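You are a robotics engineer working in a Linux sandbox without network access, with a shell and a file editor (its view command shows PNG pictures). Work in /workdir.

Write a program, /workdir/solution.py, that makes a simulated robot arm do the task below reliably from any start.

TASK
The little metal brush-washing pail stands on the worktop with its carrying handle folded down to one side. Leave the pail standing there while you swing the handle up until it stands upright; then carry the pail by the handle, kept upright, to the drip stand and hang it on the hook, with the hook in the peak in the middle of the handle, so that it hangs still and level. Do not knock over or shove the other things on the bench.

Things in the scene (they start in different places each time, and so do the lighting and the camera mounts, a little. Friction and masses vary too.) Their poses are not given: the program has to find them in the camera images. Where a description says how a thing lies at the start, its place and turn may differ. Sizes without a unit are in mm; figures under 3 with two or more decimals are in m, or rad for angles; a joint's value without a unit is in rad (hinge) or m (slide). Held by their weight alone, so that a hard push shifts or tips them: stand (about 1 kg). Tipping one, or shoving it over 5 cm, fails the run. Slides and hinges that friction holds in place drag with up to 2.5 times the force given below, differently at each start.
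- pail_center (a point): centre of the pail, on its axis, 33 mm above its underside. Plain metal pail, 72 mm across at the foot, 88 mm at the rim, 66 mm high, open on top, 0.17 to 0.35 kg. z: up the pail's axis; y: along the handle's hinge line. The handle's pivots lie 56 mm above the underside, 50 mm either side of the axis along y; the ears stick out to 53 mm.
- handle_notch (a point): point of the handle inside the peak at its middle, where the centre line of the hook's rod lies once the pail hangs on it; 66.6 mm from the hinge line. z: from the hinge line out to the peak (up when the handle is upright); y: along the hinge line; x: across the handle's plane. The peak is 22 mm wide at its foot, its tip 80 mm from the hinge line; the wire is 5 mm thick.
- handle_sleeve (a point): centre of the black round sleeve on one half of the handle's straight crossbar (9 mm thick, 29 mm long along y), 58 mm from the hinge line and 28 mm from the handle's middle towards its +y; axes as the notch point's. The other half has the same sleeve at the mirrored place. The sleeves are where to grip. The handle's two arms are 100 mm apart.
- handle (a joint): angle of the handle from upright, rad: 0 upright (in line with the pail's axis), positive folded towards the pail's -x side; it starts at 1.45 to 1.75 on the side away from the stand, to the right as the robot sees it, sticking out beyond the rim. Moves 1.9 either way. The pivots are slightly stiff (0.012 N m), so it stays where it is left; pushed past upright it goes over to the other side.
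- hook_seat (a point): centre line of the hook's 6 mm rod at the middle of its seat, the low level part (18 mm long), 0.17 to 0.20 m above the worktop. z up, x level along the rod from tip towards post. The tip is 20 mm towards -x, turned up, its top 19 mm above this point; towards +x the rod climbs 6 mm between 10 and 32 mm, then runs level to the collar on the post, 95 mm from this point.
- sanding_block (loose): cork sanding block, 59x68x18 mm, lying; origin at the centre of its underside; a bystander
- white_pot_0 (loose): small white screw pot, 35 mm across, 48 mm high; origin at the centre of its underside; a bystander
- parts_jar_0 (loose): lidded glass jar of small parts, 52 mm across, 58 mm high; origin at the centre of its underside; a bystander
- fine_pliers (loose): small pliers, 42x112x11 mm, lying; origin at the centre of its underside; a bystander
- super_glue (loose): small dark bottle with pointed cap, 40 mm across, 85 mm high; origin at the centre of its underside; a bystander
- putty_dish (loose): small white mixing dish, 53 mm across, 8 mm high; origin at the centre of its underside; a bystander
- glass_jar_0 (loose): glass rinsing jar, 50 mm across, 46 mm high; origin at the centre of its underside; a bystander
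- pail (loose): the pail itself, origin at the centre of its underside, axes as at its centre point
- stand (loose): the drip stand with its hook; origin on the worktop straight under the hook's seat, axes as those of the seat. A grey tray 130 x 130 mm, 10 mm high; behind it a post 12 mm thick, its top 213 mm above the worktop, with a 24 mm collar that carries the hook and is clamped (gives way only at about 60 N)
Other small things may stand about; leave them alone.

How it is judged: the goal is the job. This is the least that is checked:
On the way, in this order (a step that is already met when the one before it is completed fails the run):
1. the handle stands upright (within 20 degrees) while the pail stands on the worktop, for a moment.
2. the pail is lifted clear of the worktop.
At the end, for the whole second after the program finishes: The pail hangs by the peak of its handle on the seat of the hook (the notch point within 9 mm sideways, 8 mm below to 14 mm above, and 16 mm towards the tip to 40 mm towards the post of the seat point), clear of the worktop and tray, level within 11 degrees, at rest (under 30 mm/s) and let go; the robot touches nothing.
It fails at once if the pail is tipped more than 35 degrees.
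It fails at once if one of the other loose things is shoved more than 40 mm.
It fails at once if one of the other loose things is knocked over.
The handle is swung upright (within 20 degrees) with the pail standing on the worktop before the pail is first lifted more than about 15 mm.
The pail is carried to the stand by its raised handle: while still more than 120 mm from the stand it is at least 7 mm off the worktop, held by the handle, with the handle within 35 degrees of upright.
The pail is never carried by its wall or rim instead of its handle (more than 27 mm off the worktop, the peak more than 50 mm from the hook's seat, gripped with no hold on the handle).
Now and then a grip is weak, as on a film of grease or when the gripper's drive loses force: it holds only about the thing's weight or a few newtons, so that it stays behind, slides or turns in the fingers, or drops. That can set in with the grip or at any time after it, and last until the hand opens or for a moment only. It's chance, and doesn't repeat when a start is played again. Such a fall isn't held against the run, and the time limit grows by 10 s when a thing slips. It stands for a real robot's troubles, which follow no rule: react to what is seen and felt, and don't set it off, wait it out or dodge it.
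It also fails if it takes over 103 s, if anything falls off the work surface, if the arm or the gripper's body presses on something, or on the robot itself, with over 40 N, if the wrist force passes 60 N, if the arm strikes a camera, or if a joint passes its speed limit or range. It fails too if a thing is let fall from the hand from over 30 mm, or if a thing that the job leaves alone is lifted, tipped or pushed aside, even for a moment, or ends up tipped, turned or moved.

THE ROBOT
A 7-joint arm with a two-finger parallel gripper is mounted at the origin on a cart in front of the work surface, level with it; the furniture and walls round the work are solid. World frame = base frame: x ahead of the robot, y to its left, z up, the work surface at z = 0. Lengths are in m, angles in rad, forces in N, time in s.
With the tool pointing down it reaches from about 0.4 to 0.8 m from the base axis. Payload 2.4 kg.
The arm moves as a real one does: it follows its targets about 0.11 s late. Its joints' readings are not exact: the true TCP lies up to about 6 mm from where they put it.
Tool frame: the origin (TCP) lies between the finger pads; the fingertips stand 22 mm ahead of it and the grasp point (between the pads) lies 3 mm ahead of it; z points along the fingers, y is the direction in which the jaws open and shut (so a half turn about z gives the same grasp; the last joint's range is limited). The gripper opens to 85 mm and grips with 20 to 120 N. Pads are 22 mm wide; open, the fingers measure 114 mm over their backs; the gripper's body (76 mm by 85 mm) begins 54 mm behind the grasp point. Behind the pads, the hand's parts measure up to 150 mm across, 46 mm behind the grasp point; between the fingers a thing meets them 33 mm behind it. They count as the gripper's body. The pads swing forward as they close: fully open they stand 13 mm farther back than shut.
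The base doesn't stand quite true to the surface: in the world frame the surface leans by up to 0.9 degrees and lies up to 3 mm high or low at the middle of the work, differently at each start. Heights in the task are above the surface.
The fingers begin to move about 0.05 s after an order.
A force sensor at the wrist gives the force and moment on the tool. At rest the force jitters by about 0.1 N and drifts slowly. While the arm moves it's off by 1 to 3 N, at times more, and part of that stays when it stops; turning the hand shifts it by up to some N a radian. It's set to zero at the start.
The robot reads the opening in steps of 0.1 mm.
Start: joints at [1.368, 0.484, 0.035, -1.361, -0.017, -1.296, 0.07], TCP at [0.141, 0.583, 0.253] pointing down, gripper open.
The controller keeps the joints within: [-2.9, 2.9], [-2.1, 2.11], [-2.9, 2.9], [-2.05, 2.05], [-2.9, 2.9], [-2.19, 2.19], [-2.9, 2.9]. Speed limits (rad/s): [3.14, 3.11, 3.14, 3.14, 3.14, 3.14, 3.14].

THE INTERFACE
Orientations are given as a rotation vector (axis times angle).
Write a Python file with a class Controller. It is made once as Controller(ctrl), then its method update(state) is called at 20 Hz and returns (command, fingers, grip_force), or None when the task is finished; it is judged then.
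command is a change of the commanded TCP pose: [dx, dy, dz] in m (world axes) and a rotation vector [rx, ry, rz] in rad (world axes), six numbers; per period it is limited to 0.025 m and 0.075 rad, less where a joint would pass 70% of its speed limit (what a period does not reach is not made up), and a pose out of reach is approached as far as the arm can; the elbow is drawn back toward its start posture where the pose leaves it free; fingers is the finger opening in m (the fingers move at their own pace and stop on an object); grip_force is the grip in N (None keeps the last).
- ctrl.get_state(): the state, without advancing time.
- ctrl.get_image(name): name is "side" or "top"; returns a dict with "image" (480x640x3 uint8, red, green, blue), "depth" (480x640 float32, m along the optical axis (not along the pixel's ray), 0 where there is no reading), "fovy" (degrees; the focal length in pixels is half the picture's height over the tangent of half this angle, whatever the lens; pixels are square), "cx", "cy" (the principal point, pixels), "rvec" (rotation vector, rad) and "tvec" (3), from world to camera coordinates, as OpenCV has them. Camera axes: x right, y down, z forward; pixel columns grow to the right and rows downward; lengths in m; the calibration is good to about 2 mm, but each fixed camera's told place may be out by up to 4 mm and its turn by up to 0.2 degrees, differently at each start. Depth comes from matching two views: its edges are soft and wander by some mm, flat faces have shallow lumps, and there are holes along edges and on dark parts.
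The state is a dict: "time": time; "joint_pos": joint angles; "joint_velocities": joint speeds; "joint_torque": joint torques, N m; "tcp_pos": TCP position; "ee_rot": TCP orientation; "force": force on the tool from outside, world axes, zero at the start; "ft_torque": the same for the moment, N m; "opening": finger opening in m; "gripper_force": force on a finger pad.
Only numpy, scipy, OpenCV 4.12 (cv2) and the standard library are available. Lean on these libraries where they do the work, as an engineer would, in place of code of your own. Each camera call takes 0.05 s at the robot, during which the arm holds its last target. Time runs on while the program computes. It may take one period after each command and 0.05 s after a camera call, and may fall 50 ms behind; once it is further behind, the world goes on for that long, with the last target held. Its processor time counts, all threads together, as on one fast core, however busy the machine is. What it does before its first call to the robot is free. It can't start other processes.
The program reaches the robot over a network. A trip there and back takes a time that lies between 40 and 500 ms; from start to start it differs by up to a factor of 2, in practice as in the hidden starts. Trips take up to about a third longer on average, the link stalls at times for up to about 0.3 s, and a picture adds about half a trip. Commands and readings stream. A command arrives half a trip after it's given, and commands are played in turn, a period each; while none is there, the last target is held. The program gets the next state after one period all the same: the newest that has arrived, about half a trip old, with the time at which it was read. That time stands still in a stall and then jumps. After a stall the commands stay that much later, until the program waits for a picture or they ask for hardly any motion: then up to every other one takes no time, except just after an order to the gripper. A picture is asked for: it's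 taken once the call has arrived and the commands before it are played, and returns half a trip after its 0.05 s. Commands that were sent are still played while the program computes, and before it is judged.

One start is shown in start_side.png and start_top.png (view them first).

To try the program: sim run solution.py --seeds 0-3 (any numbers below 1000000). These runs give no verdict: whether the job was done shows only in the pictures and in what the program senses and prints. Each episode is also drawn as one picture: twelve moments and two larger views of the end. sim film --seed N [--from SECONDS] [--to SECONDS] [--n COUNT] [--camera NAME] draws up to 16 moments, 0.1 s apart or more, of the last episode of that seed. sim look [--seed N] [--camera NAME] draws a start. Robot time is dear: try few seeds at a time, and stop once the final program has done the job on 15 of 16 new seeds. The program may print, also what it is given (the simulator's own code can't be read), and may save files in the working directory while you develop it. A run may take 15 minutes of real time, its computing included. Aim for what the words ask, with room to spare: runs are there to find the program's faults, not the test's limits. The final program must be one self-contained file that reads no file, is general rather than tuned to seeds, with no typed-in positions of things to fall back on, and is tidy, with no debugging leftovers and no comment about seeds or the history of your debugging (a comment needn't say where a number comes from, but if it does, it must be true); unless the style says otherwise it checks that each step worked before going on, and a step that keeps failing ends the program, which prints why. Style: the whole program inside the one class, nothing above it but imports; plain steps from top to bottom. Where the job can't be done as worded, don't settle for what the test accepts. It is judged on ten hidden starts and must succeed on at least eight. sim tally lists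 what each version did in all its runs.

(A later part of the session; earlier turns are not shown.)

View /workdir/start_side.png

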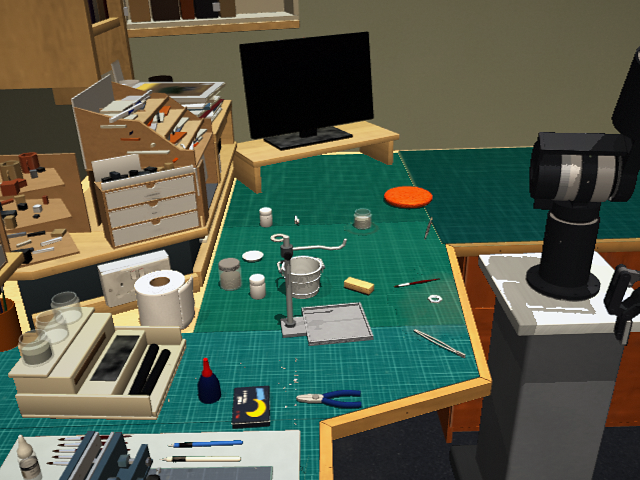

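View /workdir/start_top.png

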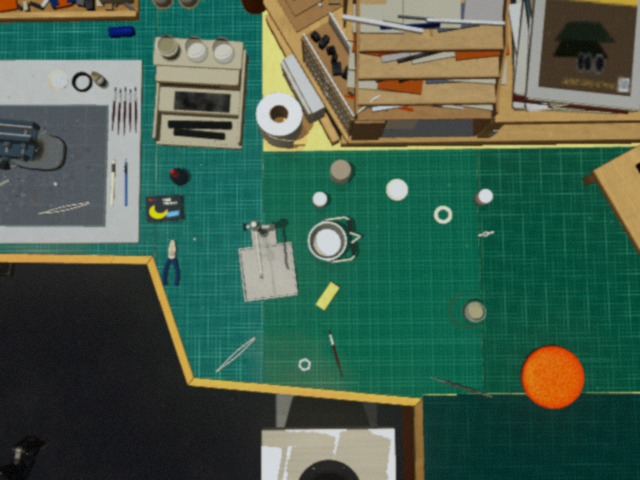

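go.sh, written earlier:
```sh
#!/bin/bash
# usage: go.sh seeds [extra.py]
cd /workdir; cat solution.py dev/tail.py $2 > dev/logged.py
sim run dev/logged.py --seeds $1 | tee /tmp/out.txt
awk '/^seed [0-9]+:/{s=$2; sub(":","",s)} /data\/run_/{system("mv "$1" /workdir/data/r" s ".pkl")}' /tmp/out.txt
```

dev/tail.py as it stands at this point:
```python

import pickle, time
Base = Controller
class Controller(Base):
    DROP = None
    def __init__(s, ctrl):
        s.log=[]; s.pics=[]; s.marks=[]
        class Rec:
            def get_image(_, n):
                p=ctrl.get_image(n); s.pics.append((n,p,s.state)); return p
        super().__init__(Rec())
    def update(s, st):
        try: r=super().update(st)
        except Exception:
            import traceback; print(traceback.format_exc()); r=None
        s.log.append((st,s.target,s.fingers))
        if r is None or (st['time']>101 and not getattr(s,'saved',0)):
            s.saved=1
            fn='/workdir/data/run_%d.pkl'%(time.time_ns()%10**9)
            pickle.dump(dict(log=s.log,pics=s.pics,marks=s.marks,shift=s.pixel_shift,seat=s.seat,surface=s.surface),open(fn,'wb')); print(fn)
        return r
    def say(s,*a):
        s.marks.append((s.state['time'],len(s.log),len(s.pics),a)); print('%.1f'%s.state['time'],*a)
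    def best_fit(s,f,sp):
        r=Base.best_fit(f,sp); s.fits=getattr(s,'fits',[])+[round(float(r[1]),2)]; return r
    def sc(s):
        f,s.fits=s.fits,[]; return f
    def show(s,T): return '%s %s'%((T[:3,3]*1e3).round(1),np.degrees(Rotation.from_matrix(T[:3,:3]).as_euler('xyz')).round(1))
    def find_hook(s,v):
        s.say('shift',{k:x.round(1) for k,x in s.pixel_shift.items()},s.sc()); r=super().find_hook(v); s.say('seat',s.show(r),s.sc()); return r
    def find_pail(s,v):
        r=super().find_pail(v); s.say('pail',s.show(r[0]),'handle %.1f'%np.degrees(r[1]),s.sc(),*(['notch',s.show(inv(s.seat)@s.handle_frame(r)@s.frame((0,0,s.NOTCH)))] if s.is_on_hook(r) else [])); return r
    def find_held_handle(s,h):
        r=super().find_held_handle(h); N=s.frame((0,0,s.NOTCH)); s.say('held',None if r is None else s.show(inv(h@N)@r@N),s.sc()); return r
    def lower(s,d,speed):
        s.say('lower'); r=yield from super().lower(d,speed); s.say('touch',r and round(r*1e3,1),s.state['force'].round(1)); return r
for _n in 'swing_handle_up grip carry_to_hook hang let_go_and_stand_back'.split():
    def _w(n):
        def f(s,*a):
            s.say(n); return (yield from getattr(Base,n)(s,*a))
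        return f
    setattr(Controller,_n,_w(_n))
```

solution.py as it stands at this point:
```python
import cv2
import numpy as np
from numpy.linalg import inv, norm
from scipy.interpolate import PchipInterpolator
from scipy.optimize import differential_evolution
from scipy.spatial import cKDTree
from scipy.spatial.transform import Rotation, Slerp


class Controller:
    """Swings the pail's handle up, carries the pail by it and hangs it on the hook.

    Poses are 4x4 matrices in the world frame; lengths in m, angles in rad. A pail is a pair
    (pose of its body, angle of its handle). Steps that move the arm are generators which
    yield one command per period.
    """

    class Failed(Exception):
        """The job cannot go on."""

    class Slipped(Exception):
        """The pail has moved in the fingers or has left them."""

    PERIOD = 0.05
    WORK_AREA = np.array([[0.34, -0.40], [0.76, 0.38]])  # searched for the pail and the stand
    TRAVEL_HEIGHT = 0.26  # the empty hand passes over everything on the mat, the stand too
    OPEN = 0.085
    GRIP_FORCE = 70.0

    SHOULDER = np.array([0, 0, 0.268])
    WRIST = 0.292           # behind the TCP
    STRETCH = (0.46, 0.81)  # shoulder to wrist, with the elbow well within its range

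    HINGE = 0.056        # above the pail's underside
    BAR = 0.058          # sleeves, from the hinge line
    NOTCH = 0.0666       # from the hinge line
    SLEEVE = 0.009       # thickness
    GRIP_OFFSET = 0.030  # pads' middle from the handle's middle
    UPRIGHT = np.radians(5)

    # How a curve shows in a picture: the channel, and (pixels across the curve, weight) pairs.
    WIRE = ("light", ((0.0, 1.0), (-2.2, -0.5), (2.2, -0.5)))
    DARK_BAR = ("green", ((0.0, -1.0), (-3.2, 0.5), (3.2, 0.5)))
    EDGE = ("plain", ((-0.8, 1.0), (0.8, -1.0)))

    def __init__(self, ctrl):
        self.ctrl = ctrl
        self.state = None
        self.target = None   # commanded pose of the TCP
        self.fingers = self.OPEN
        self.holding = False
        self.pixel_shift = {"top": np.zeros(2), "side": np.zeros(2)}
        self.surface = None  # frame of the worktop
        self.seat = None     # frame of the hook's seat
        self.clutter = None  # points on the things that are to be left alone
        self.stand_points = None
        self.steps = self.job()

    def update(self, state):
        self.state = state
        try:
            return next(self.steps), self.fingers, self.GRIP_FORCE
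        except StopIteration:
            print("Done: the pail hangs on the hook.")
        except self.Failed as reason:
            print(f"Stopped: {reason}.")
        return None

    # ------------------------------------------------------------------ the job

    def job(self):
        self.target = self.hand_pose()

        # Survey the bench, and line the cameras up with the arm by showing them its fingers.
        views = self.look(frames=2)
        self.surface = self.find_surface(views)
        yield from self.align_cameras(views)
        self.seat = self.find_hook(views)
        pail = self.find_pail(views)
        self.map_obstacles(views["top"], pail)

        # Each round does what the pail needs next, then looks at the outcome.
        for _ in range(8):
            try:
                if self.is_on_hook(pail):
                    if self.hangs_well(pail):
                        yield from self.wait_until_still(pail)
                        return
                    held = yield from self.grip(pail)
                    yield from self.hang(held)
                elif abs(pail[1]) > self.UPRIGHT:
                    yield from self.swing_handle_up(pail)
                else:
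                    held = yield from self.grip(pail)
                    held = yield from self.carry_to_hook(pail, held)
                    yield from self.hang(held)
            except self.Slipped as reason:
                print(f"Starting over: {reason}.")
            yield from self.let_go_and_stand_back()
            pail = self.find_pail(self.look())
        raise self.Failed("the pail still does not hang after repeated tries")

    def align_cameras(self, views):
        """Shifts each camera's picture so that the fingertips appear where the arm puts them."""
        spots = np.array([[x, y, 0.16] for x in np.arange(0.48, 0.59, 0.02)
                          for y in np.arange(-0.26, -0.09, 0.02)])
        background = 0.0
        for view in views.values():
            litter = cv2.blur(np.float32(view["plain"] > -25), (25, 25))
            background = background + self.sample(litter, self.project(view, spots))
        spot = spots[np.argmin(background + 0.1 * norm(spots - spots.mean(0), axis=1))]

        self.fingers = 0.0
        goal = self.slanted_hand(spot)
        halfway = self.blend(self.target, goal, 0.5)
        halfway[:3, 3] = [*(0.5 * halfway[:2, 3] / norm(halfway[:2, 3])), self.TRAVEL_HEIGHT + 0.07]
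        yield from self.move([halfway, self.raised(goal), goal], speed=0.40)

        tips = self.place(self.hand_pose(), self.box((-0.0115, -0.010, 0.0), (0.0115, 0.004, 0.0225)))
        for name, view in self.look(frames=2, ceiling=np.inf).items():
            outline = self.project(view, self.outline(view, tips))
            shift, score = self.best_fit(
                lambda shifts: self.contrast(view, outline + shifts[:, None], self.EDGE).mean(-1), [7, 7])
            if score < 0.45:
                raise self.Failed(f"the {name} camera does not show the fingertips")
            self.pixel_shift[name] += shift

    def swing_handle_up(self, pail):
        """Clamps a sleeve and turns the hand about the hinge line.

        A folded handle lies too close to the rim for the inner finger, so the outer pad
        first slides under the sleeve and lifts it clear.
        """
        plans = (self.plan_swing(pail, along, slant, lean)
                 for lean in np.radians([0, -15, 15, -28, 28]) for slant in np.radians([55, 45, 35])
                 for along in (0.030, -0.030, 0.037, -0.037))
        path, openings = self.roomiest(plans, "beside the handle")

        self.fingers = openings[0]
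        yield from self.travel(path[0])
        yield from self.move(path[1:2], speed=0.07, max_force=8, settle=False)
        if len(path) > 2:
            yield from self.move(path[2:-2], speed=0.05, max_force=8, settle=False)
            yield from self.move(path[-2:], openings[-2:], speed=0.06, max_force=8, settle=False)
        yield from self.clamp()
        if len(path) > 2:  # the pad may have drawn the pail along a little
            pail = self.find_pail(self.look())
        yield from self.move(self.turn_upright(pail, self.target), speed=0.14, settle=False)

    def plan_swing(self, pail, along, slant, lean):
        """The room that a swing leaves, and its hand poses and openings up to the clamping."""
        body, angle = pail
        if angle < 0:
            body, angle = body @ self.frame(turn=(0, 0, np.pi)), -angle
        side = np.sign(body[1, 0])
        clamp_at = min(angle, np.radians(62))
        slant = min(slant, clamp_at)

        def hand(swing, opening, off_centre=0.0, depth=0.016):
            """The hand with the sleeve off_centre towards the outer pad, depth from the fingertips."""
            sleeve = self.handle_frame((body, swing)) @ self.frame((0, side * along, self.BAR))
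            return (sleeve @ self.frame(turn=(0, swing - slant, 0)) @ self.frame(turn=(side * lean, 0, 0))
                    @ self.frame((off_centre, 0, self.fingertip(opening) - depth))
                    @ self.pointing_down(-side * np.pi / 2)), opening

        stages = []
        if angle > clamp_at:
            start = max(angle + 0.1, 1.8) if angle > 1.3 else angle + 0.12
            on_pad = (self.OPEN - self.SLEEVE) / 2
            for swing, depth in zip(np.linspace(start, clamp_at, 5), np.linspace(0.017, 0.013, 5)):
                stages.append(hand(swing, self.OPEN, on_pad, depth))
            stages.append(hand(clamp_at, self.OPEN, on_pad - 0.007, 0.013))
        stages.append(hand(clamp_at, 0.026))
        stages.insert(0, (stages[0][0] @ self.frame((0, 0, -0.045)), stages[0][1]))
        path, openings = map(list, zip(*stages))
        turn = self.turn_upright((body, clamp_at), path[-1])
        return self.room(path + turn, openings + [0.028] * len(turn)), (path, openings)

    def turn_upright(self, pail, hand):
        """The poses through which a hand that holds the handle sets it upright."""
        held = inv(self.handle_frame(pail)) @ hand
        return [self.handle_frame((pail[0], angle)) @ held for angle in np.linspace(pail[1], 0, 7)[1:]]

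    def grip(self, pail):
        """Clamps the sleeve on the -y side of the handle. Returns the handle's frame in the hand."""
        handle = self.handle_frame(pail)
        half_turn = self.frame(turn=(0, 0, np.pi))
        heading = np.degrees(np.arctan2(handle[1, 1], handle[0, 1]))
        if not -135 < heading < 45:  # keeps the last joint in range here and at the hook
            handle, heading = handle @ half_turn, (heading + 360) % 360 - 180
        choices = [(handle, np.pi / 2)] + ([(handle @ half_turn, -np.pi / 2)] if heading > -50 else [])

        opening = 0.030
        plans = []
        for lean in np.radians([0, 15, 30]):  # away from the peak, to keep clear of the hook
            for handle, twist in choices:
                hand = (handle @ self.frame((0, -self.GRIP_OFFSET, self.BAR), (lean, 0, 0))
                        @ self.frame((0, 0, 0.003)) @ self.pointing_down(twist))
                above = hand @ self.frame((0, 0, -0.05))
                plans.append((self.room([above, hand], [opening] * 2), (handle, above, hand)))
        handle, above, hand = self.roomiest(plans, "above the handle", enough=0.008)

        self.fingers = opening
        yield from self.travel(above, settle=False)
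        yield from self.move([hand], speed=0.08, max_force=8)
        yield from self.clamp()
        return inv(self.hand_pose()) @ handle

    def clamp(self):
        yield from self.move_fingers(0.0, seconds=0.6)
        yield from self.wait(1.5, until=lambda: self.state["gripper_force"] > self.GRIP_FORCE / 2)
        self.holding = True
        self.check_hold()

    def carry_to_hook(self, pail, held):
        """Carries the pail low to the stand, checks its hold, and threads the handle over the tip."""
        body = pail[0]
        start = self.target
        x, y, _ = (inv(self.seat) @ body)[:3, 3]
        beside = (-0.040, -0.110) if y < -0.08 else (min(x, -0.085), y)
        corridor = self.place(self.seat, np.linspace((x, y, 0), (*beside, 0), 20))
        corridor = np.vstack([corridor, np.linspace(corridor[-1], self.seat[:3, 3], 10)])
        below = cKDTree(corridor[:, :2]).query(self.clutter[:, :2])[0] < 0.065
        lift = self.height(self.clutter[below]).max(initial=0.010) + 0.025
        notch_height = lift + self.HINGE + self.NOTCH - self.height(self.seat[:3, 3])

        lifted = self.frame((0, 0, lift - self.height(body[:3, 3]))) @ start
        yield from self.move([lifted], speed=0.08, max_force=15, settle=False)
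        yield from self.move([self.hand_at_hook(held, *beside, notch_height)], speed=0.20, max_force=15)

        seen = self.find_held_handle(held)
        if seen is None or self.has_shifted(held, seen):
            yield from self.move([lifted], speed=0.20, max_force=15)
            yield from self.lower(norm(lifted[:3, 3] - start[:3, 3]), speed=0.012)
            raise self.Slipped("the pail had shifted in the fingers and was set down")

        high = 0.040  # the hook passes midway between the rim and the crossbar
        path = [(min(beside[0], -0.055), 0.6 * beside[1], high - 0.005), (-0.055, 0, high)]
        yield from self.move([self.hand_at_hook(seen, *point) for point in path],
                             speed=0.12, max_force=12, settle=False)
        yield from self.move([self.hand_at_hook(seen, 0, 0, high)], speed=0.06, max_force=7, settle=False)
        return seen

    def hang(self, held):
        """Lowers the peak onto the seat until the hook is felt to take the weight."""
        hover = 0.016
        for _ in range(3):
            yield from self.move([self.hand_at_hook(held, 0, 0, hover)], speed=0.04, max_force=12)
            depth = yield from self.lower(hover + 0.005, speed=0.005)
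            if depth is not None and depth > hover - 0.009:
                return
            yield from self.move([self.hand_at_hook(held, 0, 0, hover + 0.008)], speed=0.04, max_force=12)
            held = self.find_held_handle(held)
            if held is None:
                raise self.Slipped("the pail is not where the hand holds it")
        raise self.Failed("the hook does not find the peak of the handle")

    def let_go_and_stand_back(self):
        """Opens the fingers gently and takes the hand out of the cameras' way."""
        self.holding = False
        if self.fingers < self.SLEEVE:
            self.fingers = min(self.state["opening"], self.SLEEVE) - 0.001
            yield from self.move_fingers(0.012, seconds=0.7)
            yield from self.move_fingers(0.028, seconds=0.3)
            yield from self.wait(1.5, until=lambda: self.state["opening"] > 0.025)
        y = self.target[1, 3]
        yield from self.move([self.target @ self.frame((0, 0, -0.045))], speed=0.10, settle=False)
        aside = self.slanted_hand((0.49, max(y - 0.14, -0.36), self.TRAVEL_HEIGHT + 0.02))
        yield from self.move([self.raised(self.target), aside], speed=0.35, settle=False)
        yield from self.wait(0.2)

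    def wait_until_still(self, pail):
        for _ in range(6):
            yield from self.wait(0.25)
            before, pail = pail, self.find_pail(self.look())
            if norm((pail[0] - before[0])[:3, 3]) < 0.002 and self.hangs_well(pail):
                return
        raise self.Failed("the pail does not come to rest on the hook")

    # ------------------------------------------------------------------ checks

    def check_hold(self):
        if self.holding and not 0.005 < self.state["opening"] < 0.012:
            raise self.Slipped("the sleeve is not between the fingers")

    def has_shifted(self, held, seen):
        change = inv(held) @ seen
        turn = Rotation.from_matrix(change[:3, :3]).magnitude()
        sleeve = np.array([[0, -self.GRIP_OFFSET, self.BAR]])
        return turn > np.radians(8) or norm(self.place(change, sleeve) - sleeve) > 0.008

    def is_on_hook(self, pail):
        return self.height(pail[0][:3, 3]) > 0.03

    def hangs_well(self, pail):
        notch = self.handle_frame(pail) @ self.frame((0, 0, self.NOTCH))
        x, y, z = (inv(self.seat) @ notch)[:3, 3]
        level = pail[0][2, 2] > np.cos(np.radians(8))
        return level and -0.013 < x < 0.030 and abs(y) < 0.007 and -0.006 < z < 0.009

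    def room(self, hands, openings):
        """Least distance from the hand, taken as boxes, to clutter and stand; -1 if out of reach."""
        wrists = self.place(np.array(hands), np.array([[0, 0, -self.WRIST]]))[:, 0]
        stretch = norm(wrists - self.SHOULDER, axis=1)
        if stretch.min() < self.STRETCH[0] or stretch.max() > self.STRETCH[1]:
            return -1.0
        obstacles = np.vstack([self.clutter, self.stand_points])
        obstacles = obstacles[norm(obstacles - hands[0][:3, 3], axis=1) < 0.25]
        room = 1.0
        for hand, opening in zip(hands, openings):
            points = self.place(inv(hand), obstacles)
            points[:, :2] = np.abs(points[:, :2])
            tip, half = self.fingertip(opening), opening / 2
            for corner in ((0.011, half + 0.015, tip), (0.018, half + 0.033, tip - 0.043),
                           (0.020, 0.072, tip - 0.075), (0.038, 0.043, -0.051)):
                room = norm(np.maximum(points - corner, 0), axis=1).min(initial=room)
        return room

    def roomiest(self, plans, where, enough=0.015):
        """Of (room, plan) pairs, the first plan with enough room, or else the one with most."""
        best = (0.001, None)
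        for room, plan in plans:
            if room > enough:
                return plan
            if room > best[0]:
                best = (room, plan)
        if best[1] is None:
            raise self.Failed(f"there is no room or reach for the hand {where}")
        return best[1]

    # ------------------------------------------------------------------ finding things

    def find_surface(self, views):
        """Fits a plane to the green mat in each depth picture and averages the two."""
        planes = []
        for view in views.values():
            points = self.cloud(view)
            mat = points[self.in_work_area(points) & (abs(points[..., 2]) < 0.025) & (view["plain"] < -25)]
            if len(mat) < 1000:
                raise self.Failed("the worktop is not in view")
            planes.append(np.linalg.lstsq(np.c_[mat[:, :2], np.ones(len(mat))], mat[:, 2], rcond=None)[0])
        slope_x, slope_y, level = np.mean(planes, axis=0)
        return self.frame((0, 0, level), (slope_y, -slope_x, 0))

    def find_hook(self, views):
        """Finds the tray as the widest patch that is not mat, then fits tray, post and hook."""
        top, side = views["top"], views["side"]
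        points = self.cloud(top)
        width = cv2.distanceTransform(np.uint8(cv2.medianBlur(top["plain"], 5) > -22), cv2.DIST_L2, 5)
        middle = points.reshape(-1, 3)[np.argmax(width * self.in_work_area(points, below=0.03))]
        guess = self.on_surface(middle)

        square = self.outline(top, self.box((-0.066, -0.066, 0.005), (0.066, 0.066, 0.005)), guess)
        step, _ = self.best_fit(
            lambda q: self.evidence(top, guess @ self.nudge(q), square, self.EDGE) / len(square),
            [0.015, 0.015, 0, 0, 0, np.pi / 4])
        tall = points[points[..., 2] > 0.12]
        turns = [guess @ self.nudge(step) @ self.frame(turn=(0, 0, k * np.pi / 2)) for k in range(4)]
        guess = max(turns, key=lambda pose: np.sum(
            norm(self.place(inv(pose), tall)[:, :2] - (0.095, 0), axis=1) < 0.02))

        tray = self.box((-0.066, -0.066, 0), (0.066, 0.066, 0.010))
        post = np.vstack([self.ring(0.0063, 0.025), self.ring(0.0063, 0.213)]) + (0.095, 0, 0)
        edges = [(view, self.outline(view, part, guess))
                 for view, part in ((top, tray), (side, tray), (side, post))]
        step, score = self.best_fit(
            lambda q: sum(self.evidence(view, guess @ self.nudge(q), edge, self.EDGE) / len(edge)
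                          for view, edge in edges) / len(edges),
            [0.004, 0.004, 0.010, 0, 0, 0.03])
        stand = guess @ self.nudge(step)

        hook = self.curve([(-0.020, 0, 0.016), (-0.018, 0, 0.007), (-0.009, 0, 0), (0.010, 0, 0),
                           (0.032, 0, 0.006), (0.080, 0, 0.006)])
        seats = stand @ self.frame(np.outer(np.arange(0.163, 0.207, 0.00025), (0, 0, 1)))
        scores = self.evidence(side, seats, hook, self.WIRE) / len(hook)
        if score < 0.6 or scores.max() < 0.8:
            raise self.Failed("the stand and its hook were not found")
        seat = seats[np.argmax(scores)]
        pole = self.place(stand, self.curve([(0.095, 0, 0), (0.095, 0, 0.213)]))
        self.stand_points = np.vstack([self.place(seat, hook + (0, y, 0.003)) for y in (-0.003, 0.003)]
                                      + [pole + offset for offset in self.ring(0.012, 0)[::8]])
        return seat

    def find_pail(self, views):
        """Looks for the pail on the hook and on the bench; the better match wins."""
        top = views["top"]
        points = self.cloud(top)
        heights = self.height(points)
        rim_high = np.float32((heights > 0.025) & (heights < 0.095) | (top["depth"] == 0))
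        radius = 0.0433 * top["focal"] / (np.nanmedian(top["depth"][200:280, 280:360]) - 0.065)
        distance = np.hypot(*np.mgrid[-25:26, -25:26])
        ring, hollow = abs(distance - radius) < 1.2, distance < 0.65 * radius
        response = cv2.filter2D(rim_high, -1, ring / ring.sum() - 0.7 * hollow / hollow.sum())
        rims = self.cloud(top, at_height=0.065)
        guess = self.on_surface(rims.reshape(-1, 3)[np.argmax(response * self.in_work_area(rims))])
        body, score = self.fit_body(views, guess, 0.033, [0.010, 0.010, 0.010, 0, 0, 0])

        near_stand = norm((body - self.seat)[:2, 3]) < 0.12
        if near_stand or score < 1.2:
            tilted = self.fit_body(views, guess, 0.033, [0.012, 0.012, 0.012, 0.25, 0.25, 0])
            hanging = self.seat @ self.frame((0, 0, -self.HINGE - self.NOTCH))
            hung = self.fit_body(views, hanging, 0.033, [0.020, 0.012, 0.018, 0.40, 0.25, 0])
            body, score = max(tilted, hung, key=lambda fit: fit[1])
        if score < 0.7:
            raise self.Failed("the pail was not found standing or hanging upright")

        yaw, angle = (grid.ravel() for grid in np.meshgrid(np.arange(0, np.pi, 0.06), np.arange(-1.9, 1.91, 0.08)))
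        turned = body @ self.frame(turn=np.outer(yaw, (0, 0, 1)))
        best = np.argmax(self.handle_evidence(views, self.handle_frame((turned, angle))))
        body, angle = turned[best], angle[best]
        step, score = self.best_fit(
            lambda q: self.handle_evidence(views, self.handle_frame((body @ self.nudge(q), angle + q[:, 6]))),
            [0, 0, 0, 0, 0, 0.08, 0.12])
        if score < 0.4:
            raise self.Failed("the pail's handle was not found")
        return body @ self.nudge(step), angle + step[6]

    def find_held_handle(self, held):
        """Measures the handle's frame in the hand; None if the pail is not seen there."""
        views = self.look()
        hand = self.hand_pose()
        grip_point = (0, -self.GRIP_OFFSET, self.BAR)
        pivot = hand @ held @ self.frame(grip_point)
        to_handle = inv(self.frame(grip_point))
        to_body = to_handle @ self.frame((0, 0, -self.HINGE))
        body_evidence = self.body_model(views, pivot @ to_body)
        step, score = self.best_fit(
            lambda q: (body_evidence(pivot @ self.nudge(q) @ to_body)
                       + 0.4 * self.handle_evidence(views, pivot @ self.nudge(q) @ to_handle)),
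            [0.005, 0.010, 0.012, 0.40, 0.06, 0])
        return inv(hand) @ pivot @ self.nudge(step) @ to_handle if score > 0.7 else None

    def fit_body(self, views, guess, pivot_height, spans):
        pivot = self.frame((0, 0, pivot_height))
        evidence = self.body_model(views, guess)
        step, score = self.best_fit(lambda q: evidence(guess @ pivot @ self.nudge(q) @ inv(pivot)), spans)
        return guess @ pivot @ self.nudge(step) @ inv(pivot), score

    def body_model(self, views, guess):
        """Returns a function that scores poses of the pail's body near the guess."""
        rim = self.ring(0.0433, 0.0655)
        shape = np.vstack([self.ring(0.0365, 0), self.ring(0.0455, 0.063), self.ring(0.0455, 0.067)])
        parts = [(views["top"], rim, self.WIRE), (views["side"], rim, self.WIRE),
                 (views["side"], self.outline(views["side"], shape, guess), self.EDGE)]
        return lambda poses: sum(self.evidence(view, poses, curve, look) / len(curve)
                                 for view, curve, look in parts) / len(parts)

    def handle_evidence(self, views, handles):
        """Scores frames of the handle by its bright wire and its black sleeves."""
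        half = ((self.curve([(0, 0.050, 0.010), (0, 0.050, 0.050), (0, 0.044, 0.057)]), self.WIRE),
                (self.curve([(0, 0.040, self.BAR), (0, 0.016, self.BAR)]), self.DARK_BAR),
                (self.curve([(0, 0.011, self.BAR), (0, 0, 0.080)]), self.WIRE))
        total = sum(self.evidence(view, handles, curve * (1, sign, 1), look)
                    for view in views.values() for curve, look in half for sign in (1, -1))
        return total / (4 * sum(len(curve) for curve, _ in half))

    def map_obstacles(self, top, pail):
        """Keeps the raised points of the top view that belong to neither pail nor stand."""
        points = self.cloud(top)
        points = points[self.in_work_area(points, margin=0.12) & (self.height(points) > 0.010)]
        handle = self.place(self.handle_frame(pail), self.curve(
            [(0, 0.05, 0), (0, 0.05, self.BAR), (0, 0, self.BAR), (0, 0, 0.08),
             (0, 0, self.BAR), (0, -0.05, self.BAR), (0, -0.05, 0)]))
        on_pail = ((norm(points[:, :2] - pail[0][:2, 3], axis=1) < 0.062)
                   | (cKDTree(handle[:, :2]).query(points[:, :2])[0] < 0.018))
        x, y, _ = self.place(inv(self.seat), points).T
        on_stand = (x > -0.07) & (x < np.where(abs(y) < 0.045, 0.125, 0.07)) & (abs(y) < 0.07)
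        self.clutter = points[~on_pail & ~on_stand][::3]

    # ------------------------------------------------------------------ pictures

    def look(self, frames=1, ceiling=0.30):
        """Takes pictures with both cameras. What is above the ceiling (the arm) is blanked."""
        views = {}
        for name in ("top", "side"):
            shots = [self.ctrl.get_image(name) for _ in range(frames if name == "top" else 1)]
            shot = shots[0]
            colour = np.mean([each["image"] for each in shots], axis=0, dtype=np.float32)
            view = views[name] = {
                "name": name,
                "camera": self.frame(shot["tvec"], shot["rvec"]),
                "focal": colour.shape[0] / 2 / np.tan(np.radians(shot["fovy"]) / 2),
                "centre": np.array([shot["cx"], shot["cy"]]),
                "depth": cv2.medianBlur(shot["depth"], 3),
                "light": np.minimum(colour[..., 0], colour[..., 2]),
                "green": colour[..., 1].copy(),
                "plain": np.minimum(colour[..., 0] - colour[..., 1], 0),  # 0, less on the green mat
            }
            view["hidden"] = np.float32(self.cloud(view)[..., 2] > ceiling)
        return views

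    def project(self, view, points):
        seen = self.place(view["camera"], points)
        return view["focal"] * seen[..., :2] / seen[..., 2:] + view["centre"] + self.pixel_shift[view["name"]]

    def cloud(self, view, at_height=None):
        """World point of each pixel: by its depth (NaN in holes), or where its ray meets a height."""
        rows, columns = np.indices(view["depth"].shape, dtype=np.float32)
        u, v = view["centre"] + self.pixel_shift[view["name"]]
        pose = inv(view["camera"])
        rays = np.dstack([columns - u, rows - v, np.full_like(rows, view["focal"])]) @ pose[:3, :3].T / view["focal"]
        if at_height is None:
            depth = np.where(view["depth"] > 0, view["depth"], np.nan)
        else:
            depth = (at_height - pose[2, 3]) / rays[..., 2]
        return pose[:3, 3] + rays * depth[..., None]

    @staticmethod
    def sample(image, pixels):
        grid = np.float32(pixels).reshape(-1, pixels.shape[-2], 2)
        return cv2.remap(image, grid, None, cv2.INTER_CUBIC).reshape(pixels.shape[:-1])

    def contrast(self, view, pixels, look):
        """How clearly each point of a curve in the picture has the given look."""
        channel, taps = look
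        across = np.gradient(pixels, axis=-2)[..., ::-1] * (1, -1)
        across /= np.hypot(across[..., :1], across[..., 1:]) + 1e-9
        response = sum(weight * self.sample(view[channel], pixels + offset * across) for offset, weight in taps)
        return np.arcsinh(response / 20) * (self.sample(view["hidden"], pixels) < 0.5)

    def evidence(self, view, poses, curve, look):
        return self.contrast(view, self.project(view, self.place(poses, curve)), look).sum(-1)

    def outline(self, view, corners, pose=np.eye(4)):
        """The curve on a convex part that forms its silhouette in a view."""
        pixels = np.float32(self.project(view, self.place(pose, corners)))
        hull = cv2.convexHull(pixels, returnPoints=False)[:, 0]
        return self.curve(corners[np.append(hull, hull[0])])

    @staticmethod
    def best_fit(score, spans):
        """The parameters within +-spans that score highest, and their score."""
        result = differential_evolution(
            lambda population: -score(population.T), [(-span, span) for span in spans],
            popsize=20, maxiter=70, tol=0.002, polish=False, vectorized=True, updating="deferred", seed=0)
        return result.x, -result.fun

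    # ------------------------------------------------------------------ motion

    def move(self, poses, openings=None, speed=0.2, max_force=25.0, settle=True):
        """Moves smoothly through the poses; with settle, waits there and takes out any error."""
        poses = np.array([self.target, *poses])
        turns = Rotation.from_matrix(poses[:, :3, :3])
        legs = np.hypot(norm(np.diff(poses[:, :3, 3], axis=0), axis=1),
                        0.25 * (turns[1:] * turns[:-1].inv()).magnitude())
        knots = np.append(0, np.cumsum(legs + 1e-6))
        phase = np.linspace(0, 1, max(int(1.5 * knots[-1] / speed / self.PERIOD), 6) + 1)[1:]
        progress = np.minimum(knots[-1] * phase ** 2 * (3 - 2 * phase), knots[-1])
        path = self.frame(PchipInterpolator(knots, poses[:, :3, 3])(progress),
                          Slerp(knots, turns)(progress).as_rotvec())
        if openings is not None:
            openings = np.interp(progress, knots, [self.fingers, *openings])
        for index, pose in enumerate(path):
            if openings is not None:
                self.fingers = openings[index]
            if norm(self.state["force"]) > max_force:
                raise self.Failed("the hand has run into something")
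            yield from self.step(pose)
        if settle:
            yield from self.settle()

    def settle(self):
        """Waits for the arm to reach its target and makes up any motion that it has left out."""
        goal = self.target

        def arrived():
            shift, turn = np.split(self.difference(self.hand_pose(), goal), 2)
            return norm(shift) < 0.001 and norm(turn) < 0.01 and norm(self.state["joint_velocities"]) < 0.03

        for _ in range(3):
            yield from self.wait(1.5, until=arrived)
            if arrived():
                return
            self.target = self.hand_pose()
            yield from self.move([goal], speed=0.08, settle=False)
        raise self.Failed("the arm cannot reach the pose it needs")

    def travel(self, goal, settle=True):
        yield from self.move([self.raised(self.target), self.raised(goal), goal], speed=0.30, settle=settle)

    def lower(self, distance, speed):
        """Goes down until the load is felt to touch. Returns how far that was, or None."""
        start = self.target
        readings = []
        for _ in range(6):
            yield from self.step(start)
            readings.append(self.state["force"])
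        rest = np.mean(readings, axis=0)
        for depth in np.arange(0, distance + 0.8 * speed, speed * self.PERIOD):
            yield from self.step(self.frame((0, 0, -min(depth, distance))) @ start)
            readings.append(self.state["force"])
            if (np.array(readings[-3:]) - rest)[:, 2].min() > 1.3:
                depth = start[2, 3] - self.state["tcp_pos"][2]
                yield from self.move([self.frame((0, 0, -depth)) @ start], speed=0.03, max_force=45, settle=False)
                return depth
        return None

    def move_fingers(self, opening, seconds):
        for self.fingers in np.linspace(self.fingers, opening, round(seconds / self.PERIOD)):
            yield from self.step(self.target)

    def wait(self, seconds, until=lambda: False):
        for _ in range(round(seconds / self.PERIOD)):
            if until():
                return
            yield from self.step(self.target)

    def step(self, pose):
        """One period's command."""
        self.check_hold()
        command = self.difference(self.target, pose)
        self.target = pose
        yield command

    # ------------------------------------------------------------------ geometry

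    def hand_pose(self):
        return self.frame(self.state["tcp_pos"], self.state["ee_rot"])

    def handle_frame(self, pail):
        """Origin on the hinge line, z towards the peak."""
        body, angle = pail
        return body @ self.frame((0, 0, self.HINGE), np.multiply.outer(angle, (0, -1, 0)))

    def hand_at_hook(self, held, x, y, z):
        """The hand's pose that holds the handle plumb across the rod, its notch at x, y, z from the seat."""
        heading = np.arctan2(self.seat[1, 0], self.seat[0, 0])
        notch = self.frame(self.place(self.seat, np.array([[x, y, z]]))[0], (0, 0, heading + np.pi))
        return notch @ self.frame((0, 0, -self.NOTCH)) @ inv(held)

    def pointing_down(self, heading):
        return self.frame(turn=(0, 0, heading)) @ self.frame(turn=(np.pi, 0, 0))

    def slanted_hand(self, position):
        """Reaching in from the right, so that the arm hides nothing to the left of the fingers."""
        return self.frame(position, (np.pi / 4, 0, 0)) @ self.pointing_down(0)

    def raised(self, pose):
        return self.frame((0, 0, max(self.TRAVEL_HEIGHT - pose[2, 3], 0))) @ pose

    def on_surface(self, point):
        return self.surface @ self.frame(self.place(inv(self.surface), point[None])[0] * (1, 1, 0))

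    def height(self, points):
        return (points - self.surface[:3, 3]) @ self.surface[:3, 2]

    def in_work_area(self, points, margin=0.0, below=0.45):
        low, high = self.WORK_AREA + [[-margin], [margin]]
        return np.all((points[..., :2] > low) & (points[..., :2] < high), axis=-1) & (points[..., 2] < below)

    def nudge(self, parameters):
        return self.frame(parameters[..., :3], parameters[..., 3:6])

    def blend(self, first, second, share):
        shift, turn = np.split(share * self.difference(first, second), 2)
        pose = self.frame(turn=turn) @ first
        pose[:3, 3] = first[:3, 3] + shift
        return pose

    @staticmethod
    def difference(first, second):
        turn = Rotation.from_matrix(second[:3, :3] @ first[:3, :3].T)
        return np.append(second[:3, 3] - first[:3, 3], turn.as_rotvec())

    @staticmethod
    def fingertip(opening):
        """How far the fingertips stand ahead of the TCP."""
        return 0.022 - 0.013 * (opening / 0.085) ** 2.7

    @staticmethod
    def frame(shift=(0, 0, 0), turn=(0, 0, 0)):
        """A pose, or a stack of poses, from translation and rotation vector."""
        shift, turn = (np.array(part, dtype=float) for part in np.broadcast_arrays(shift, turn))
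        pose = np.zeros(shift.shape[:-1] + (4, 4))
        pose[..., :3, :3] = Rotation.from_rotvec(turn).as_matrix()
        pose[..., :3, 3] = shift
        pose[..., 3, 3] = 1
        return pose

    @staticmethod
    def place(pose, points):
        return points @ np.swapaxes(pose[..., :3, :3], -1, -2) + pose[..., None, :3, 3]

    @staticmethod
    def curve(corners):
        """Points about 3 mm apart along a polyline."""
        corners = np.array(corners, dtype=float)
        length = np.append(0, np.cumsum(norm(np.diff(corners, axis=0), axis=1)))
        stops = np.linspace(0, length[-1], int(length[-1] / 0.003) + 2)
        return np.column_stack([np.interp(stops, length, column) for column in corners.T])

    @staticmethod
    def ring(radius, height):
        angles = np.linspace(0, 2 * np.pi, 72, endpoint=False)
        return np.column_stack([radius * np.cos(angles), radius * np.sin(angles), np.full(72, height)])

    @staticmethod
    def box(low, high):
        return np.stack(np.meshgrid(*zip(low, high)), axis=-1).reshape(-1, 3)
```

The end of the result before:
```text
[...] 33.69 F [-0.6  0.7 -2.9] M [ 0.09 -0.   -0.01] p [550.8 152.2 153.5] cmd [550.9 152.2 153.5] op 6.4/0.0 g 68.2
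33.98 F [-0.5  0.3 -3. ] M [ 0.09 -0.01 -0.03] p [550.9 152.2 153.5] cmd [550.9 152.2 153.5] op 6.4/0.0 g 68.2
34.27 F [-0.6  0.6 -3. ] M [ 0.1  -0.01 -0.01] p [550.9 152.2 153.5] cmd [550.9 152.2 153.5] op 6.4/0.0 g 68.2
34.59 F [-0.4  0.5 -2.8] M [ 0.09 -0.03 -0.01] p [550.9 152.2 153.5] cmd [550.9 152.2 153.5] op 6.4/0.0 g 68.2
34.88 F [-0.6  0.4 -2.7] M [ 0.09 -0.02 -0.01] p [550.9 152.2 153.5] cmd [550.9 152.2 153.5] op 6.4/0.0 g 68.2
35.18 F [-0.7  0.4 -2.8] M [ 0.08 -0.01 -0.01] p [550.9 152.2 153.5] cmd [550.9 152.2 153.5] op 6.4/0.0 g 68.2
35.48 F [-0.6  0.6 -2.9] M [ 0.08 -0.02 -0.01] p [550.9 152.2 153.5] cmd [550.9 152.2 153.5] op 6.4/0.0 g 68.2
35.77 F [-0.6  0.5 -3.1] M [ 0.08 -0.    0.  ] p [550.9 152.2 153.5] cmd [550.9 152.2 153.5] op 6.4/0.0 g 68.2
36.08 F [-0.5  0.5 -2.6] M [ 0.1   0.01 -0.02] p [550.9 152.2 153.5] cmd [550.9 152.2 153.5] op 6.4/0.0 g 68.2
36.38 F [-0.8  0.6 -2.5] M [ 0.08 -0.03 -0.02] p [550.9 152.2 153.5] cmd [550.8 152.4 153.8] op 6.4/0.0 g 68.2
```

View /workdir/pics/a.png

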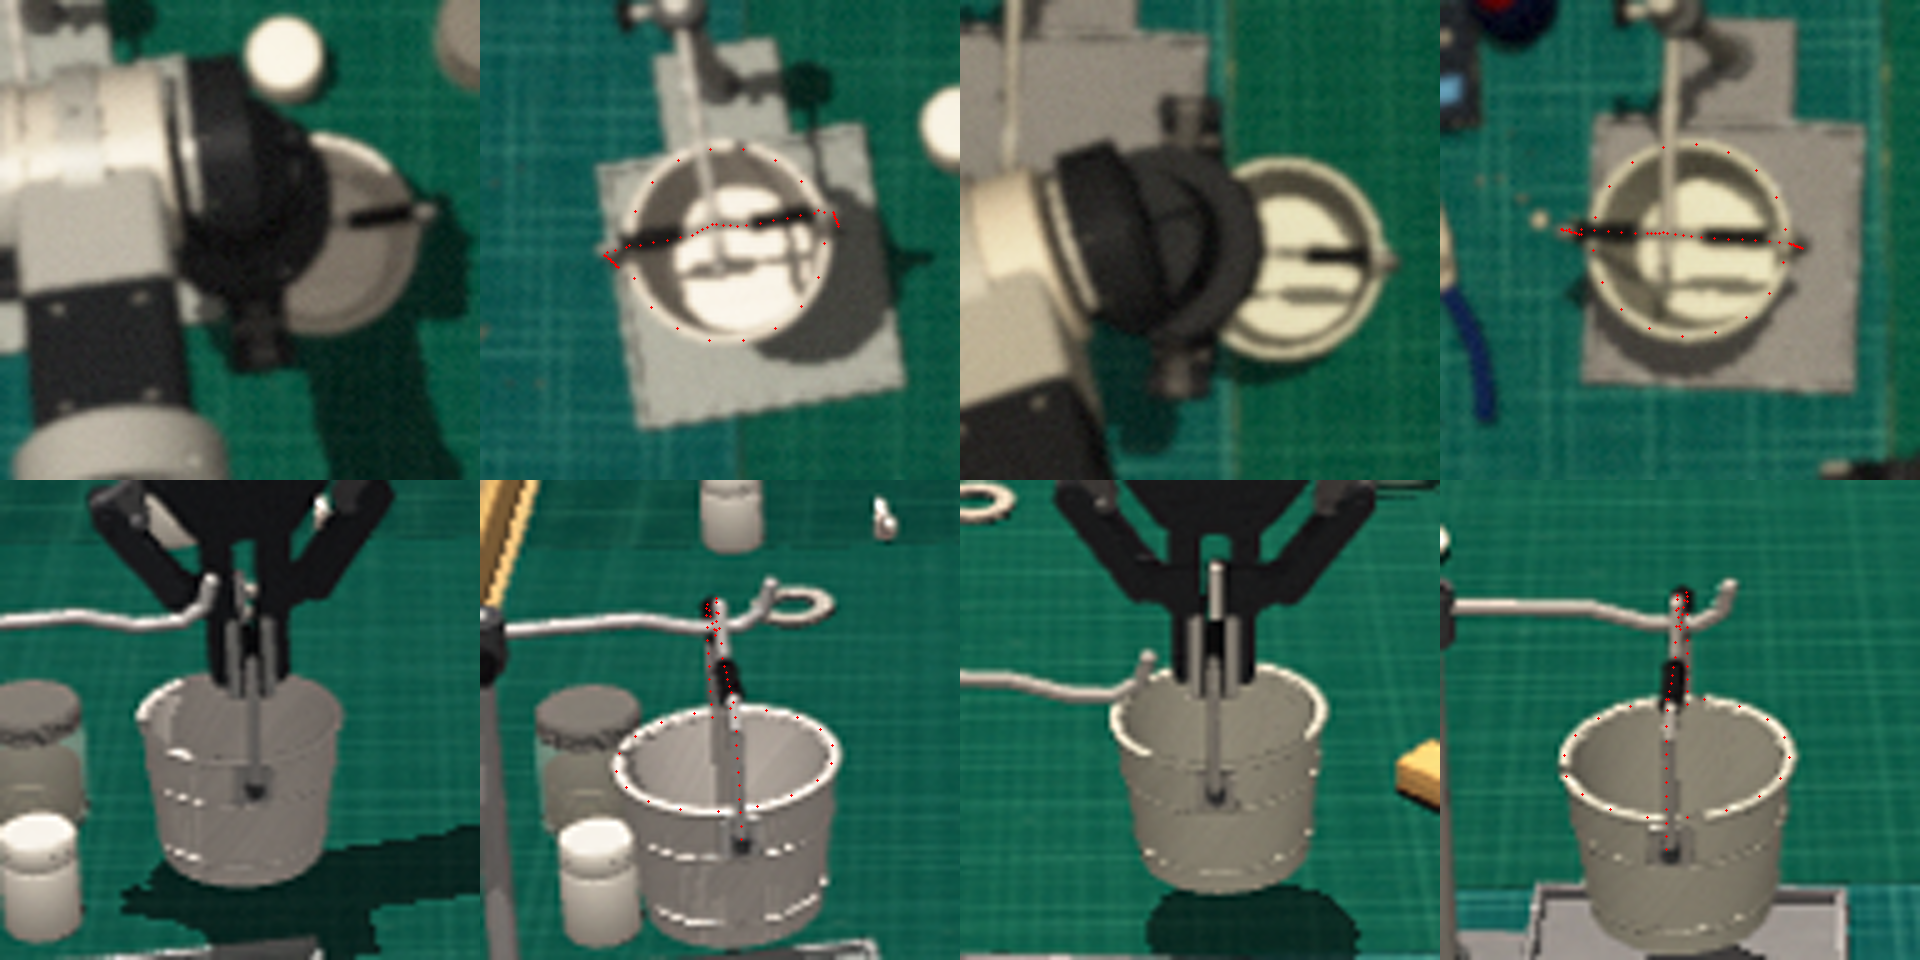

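```bash
cd /workdir; python3 - <<'E'
s=open('solution.py').read()
def rep(a,b):
    global s
    assert s.count(a)==1,(a,s.count(a)); s=s.replace(a,b)
rep('''        yield from self.move(self.turn_upright(pail, self.target), speed=0.14, settle=False)
''','''
        # Turn, yielding up or down so that the pail keeps resting lightly on the worktop.
        turn, _ = self.smooth_path(self.turn_upright(pail, self.target), speed=0.13)
        sink = 0.0
        for pose in turn:
            pressure = self.state["force"][2] - unloaded[2]
            if pressure > 25:
                raise self.Failed("the handle jams")
            sink += 0.03 * abs(pail[1]) * self.PERIOD / len(turn) + 0.0003 * (1.5 - pressure) * self.PERIOD
            yield from self.step(self.frame((0, 0, -sink)) @ pose)
'''.replace("0.03 * abs(pail[1]) * self.PERIOD / len(turn)","0.0015 * abs(pail[1]) / len(turn)"))
rep('''        yield from self.clamp()
        if len(path) > 2:''','''        unloaded = yield from self.steady_force()
        yield from self.clamp()
        if len(path) > 2:''')
a=s.index('    def move(self'); b=s.index('    def settle(self')
s=s[:a]+'''    def smooth_path(self, poses, speed):
        """One pose per period from the present target through the poses, and the waypoint count at each."""
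        poses = np.array([self.target, *poses])
        turns = Rotation.from_matrix(poses[:, :3, :3])
        legs = np.hypot(norm(np.diff(poses[:, :3, 3], axis=0), axis=1),
                        0.25 * (turns[1:] * turns[:-1].inv()).magnitude())
        knots = np.append(0, np.cumsum(legs + 1e-6))
        phase = np.linspace(0, 1, max(int(1.5 * knots[-1] / speed / self.PERIOD), 6) + 1)[1:]
        progress = np.minimum(knots[-1] * phase ** 2 * (3 - 2 * phase), knots[-1])
        path = self.frame(PchipInterpolator(knots, poses[:, :3, 3])(progress),
                          Slerp(knots, turns)(progress).as_rotvec())
        return path, np.interp(progress, knots, np.arange(len(knots)))

    def move(self, poses, openings=None, speed=0.2, max_force=25.0, settle=True):
        """Moves smoothly through the poses; with settle, waits there and takes out any error."""
        openings = [self.fingers, *(openings or [])]
        for pose, passed in zip(*self.smooth_path(poses, speed)):
            if norm(self.state["force"]) > max_force:
                raise self.Failed("the hand has run into something")
            self.fingers = np.interp(passed, np.arange(len(openings)), openings)
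            yield from self.step(pose)
        if settle:
            yield from self.settle()

'''+s[b:]
rep('''norm(shift) < 0.001 and norm(turn) < 0.01 and norm(self.state["joint_velocities"]) < 0.03''','''norm(shift) < 0.0012 and norm(turn) < 0.01''')
a=s.index('    def lower(self'); b=s.index('    def move_fingers(self')
s=s[:a]+'''    def lower(self, distance, speed):
        """Goes down, giving way to sideways pushes, until the load is borne. Returns how far, or None."""
        start = self.target
        rest = yield from self.steady_force()
        pushes = [np.zeros(3)] * 3
        aside = np.zeros(2)
        for depth in np.arange(0, distance + 0.8 * speed, speed * self.PERIOD):
            yield from self.step(self.frame((*aside, -min(depth, distance))) @ start)
            pushes = pushes[1:] + [self.state["force"] - rest]
            if min(push[2] for push in pushes) > 1.3:
                depth = start[2, 3] - self.state["tcp_pos"][2]
                borne = self.frame((*aside, -depth)) @ start
                yield from self.move([borne], speed=0.03, max_force=45, settle=False)
                return depth
            sideways = np.mean(pushes, axis=0)[:2]
            aside += 0.002 * self.PERIOD * (sideways - np.clip(sideways, -0.4, 0.4))
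            aside = np.clip(aside, -0.006, 0.006)
        return None

    def steady_force(self):
        readings = []
        for _ in range(6):
            yield from self.step(self.target)
            readings.append(self.state["force"])
        return np.mean(readings, axis=0)

'''+s[b:]
rep('''> ceiling)
        return views''','''> ceiling)
        self.state = self.ctrl.get_state()
        return views''')
rep('''        notch = self.handle_frame(pail) @ self.frame((0, 0, self.NOTCH))
''','''        notch = pail[0] @ self.frame((0, 0, self.HINGE + self.NOTCH))
''')
rep("-0.013 < x < 0.030 and abs(y) < 0.007 and -0.006 < z < 0.009","-0.015 < x < 0.032 and abs(y) < 0.007 and -0.007 < z < 0.009")
rep('''                 (views["side"], self.outline(views["side"], shape, guess), self.EDGE)]''','''                 (views["top"], self.outline(views["top"], self.ring(0.0472, 0.0655), guess), self.EDGE),
                 (views["side"], self.outline(views["side"], shape, guess), self.EDGE)]''')
rep('''        if score < 0.4:
            raise self.Failed("the pail's handle''','''        if score < 0.25:
            raise self.Failed("the pail's handle''')
rep('''        yaw, angle = (grid.ravel() for grid in np.meshgrid(np.arange(0, np.pi, 0.06), np.arange(-1.9, 1.91, 0.08)))
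''','''        span = (0.6, 0.6) if self.is_on_hook((body, 0)) else (np.pi / 2, 1.9)
        yaw, angle = np.mgrid[-span[0]:span[0]:0.06, -span[1]:span[1]:0.08].reshape(2, -1)
''')
open('solution.py','w').write(s)
t=open('dev/tail.py').read()
t=t.replace("        super().__init__(Rec())","            def get_state(_): return ctrl.get_state()\n        super().__init__(Rec())")
open('dev/tail.py','w').write(t)
t=open('dev/ov.py').read()
t=t.replace("    f=F();","        def get_state(s): return c.state\n    f=F();")
open('dev/ov.py','w').write(t)
E
dev/go.sh 2-5; sim tally | tail -4
```

```text
seed 2: stopped at 35.74 s: the arm or the gripper's body pressed on something with over 40 N (arm wrist2 on bay_right_c15) (35.74 s, 2.3 s of it while the program computed)
  peaks (forces smoothed over 0.04 s; joint_speed as a share of its limit): {'wrist_N': 10.2, 'joint_speed': 0.66}
  printed:
    6.1 shift {'top': array([-1.6, -0.4]), 'side': array([-2.1, -6.5])} [1.13, 0.82]
    6.1 seat [477.3  77.8 166.4] [  0.8  -0.1 -16.2] [1.2, 0.91]
    6.1 pail [ 5.094e+02 -1.098e+02 -2.000e-01] [-8.5 -5.5 52. ] handle 93.1 [1.03, 1.12, 0.29, 0.91]
    6.1 swing_handle_up
    14.3 pail [ 509.6 -105.9    2.1] [-9.7 -6.2 55.7] handle 75.9 [1.02, 1.09, 0.37, 0.93]
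    18.9 let_go_and_stand_back
    23.6 pail [ 502.6 -119.3   -7.8] [-10.1  -3.2   8. ] handle -71.8 [1.13, 1.27, 0.3, 0.48]
    23.6 swing_handle_up
    Starting over: the sleeve is not between the fingers.
    33.8 let_go_and_stand_back
seed 3: ran (47.42 s, 2.35 s of it while the program computed)
  peaks (forces smoothed over 0.04 s; joint_speed as a share of its limit): {'wrist_N': 2.96, 'joint_speed': 0.67}
  printed:
    5.6 shift {'top': array([1.4, 0.6]), 'side': array([ 1.5, -0.9])} [0.83, 1.46]
    5.6 seat [502.5 157.6 173.5] [  0.2  -0.9 -13.5] [1.39, 1.42]
    5.6 pail [ 610.8 -211.4    1.1] [-0.9 -0.2 80.6] handle 95.6 [1.68, 1.56]
    5.6 swing_handle_up
    12.9 pail [ 611.5 -209.2    1.2] [-0.9 -0.2 80.4] handle 58.1 [1.54, 2.03]
    16.0 let_go_and_stand_back
    20.4 pail [ 607.6 -211.6    0.8] [-0.9 -0.1 85.1] handle -3.7 [1.71, 1.2]
    20.4 grip
    24.1 carry_to_hook
    29.5 held [ 2.3  2.5 -3.4] [2.5 0.6 0. ] [1.25]
    32.9 hang
    34.0 lower
    39.2 touch 20.3 [ 0.2  1.2 -0.3]
    39.2 let_go_and_stand_back
    44.0 pail [505.1 156.9  48.4] [  0.4  -3.  -13.8] handle -3.5 [0.1, 0.24, 1.19, 0.65] notch [ 0.2 -0.9 -2.6] [ 0.1  1.3 -0.2]
    45.4 pail [505.  156.9  48.3] [  0.4  -2.9 -13.6] handle -3.4 [0.22, 0.31, 1.2, 0.66] notch [ 0.3 -0.9 -2.6] [ 0.1  1.4 -0.1]
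    Done: the pail hangs on the hook.
    /workdir/data/run_994792868.pkl
seed 4: ran (46.53 s, 1.94 s of it while the program computed)
  peaks (forces smoothed over 0.04 s; joint_speed as a share of its limit): {'wrist_N': 8.2, 'joint_speed': 0.68}
  printed:
    6.0 shift {'top': array([-1.1,  3.4]), 'side': array([-0.5,  1.9])} [1.06, 1.39]
    6.0 seat [549.4 213.3 191.4] [ -0.2   0.5 -13.2] [1.43, 1.39]
    6.0 pail [526.1  23.9   6.2] [ 0.5  0.2 76.2] handle 99.7 [1.79, 1.66]
    6.0 swing_handle_up
    13.6 pail [525.8  25.3   6. ] [ 0.4  0.2 75.3] handle 59.7 [1.64, 1.97]
    16.9 let_go_and_stand_back
    21.0 pail [524.2  22.6   5.8] [ 0.5  0.2 76.5] handle 0.2 [1.8, 1.27]
    21.0 grip
    24.7 carry_to_hook
    29.1 held [-0.   3.9 -0.1] [-0.  -1.1  0. ] [1.28]
    32.6 hang
    33.8 lower
    38.4 touch 16.3 [ 0.9  1.6 -0.8]
    38.4 let_go_and_stand_back
    43.5 pail [546.  213.3  66.3] [ -0.1   2.1 -15.9] handle 1.3 [0.18, 0.2, 1.33, 0.77] notch [-0.2 -0.8 -2.6] [ 0.2  0.4 -2.7]
    44.8 pail [546.1 213.4  66.3] [  0.    2.1 -15.9] handle 1.3 [0.18, 0.2, 1.33, 0.76] notch [-0.3 -0.9 -2.5] [ 0.2  0.4 -2.7]
    Done: the pail hangs on the hook.
    /workdir/data/run_221328530.pkl
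seed 5: ran (46.61 s, 2.38 s of it while the program computed)
  peaks (forces smoothed over 0.04 s; joint_speed as a share of its limit): {'wrist_N': 6.99, 'joint_speed': 0.65}
  printed:
    5.7 shift {'top': array([-1.2,  1.6]), 'side': array([0.6, 0.8])} [0.91, 1.61]
    5.7 seat [609.6 120.9 202.9] [  0.7   0.2 -18.2] [1.52, 1.46]
    5.7 pail [ 5.876e+02 -6.070e+01  1.000e-01] [ 0.3 -0.7 63.4] handle 84.0 [1.88, 2.41]
    5.7 swing_handle_up
    13.1 pail [ 5.878e+02 -5.980e+01  4.000e-01] [ 0.3 -0.7 63.5] handle 62.1 [1.88, 2.08]
    16.5 let_go_and_stand_back
    20.6 pail [ 5.862e+02 -6.130e+01  3.000e-01] [ 0.3 -0.7 64.2] handle 2.7 [1.95, 1.22]
    20.6 grip
    24.4 carry_to_hook
    28.6 held [-1.5  4.9 -1. ] [-0.3 -3.4  0. ] [1.69]
    32.5 hang
    33.5 lower
    38.5 touch 18.8 [ 0.  -0.3  2.8]
    38.5 let_go_and_stand_back
    43.4 pail [606.2 124.1  77.6] [  0.7   2.2 -21.6] handle 3.8 [0.19, 0.3, 1.56, 0.58] notch [-4.   0.4 -2.7] [ 0.  -1.8 -3.5]
    44.7 pail [606.3 124.1  77.8] [  0.7   2.2 -21.4] handle 3.7 [0.25, 0.3, 1.55, 0.58] notch [-3.9  0.5 -2.6] [-0.  -1.8 -3.2]
    Done: the pail hangs on the hook.
    /workdir/data/run_718221208.pkl
seed 2 drawn, picture: /workdir/pics/film_19_2.png
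seed 3 drawn, picture: /workdir/pics/film_19_3.png
seed 4 drawn, picture: /workdir/pics/film_19_4.png
seed 5 drawn, picture: /workdir/pics/film_19_5.png
4 run
version 6, dev/logged.py: 1 runs, on seeds 0; peak wrist force 9 N, highest fall 0 mm, largest shift of a thing to be left alone 0 mm
version 7, dev/logged.py: 2 runs, on seeds 0-1; peak wrist force 5 N, highest fall 0 mm, largest shift of a thing to be left alone 0 mm
version 8, dev/logged.py: 4 runs, on seeds 2-5; peak wrist force 10 N, highest fall 0 mm, largest shift of a thing to be left alone 0 mm
The program as it stands hasn't run.
```

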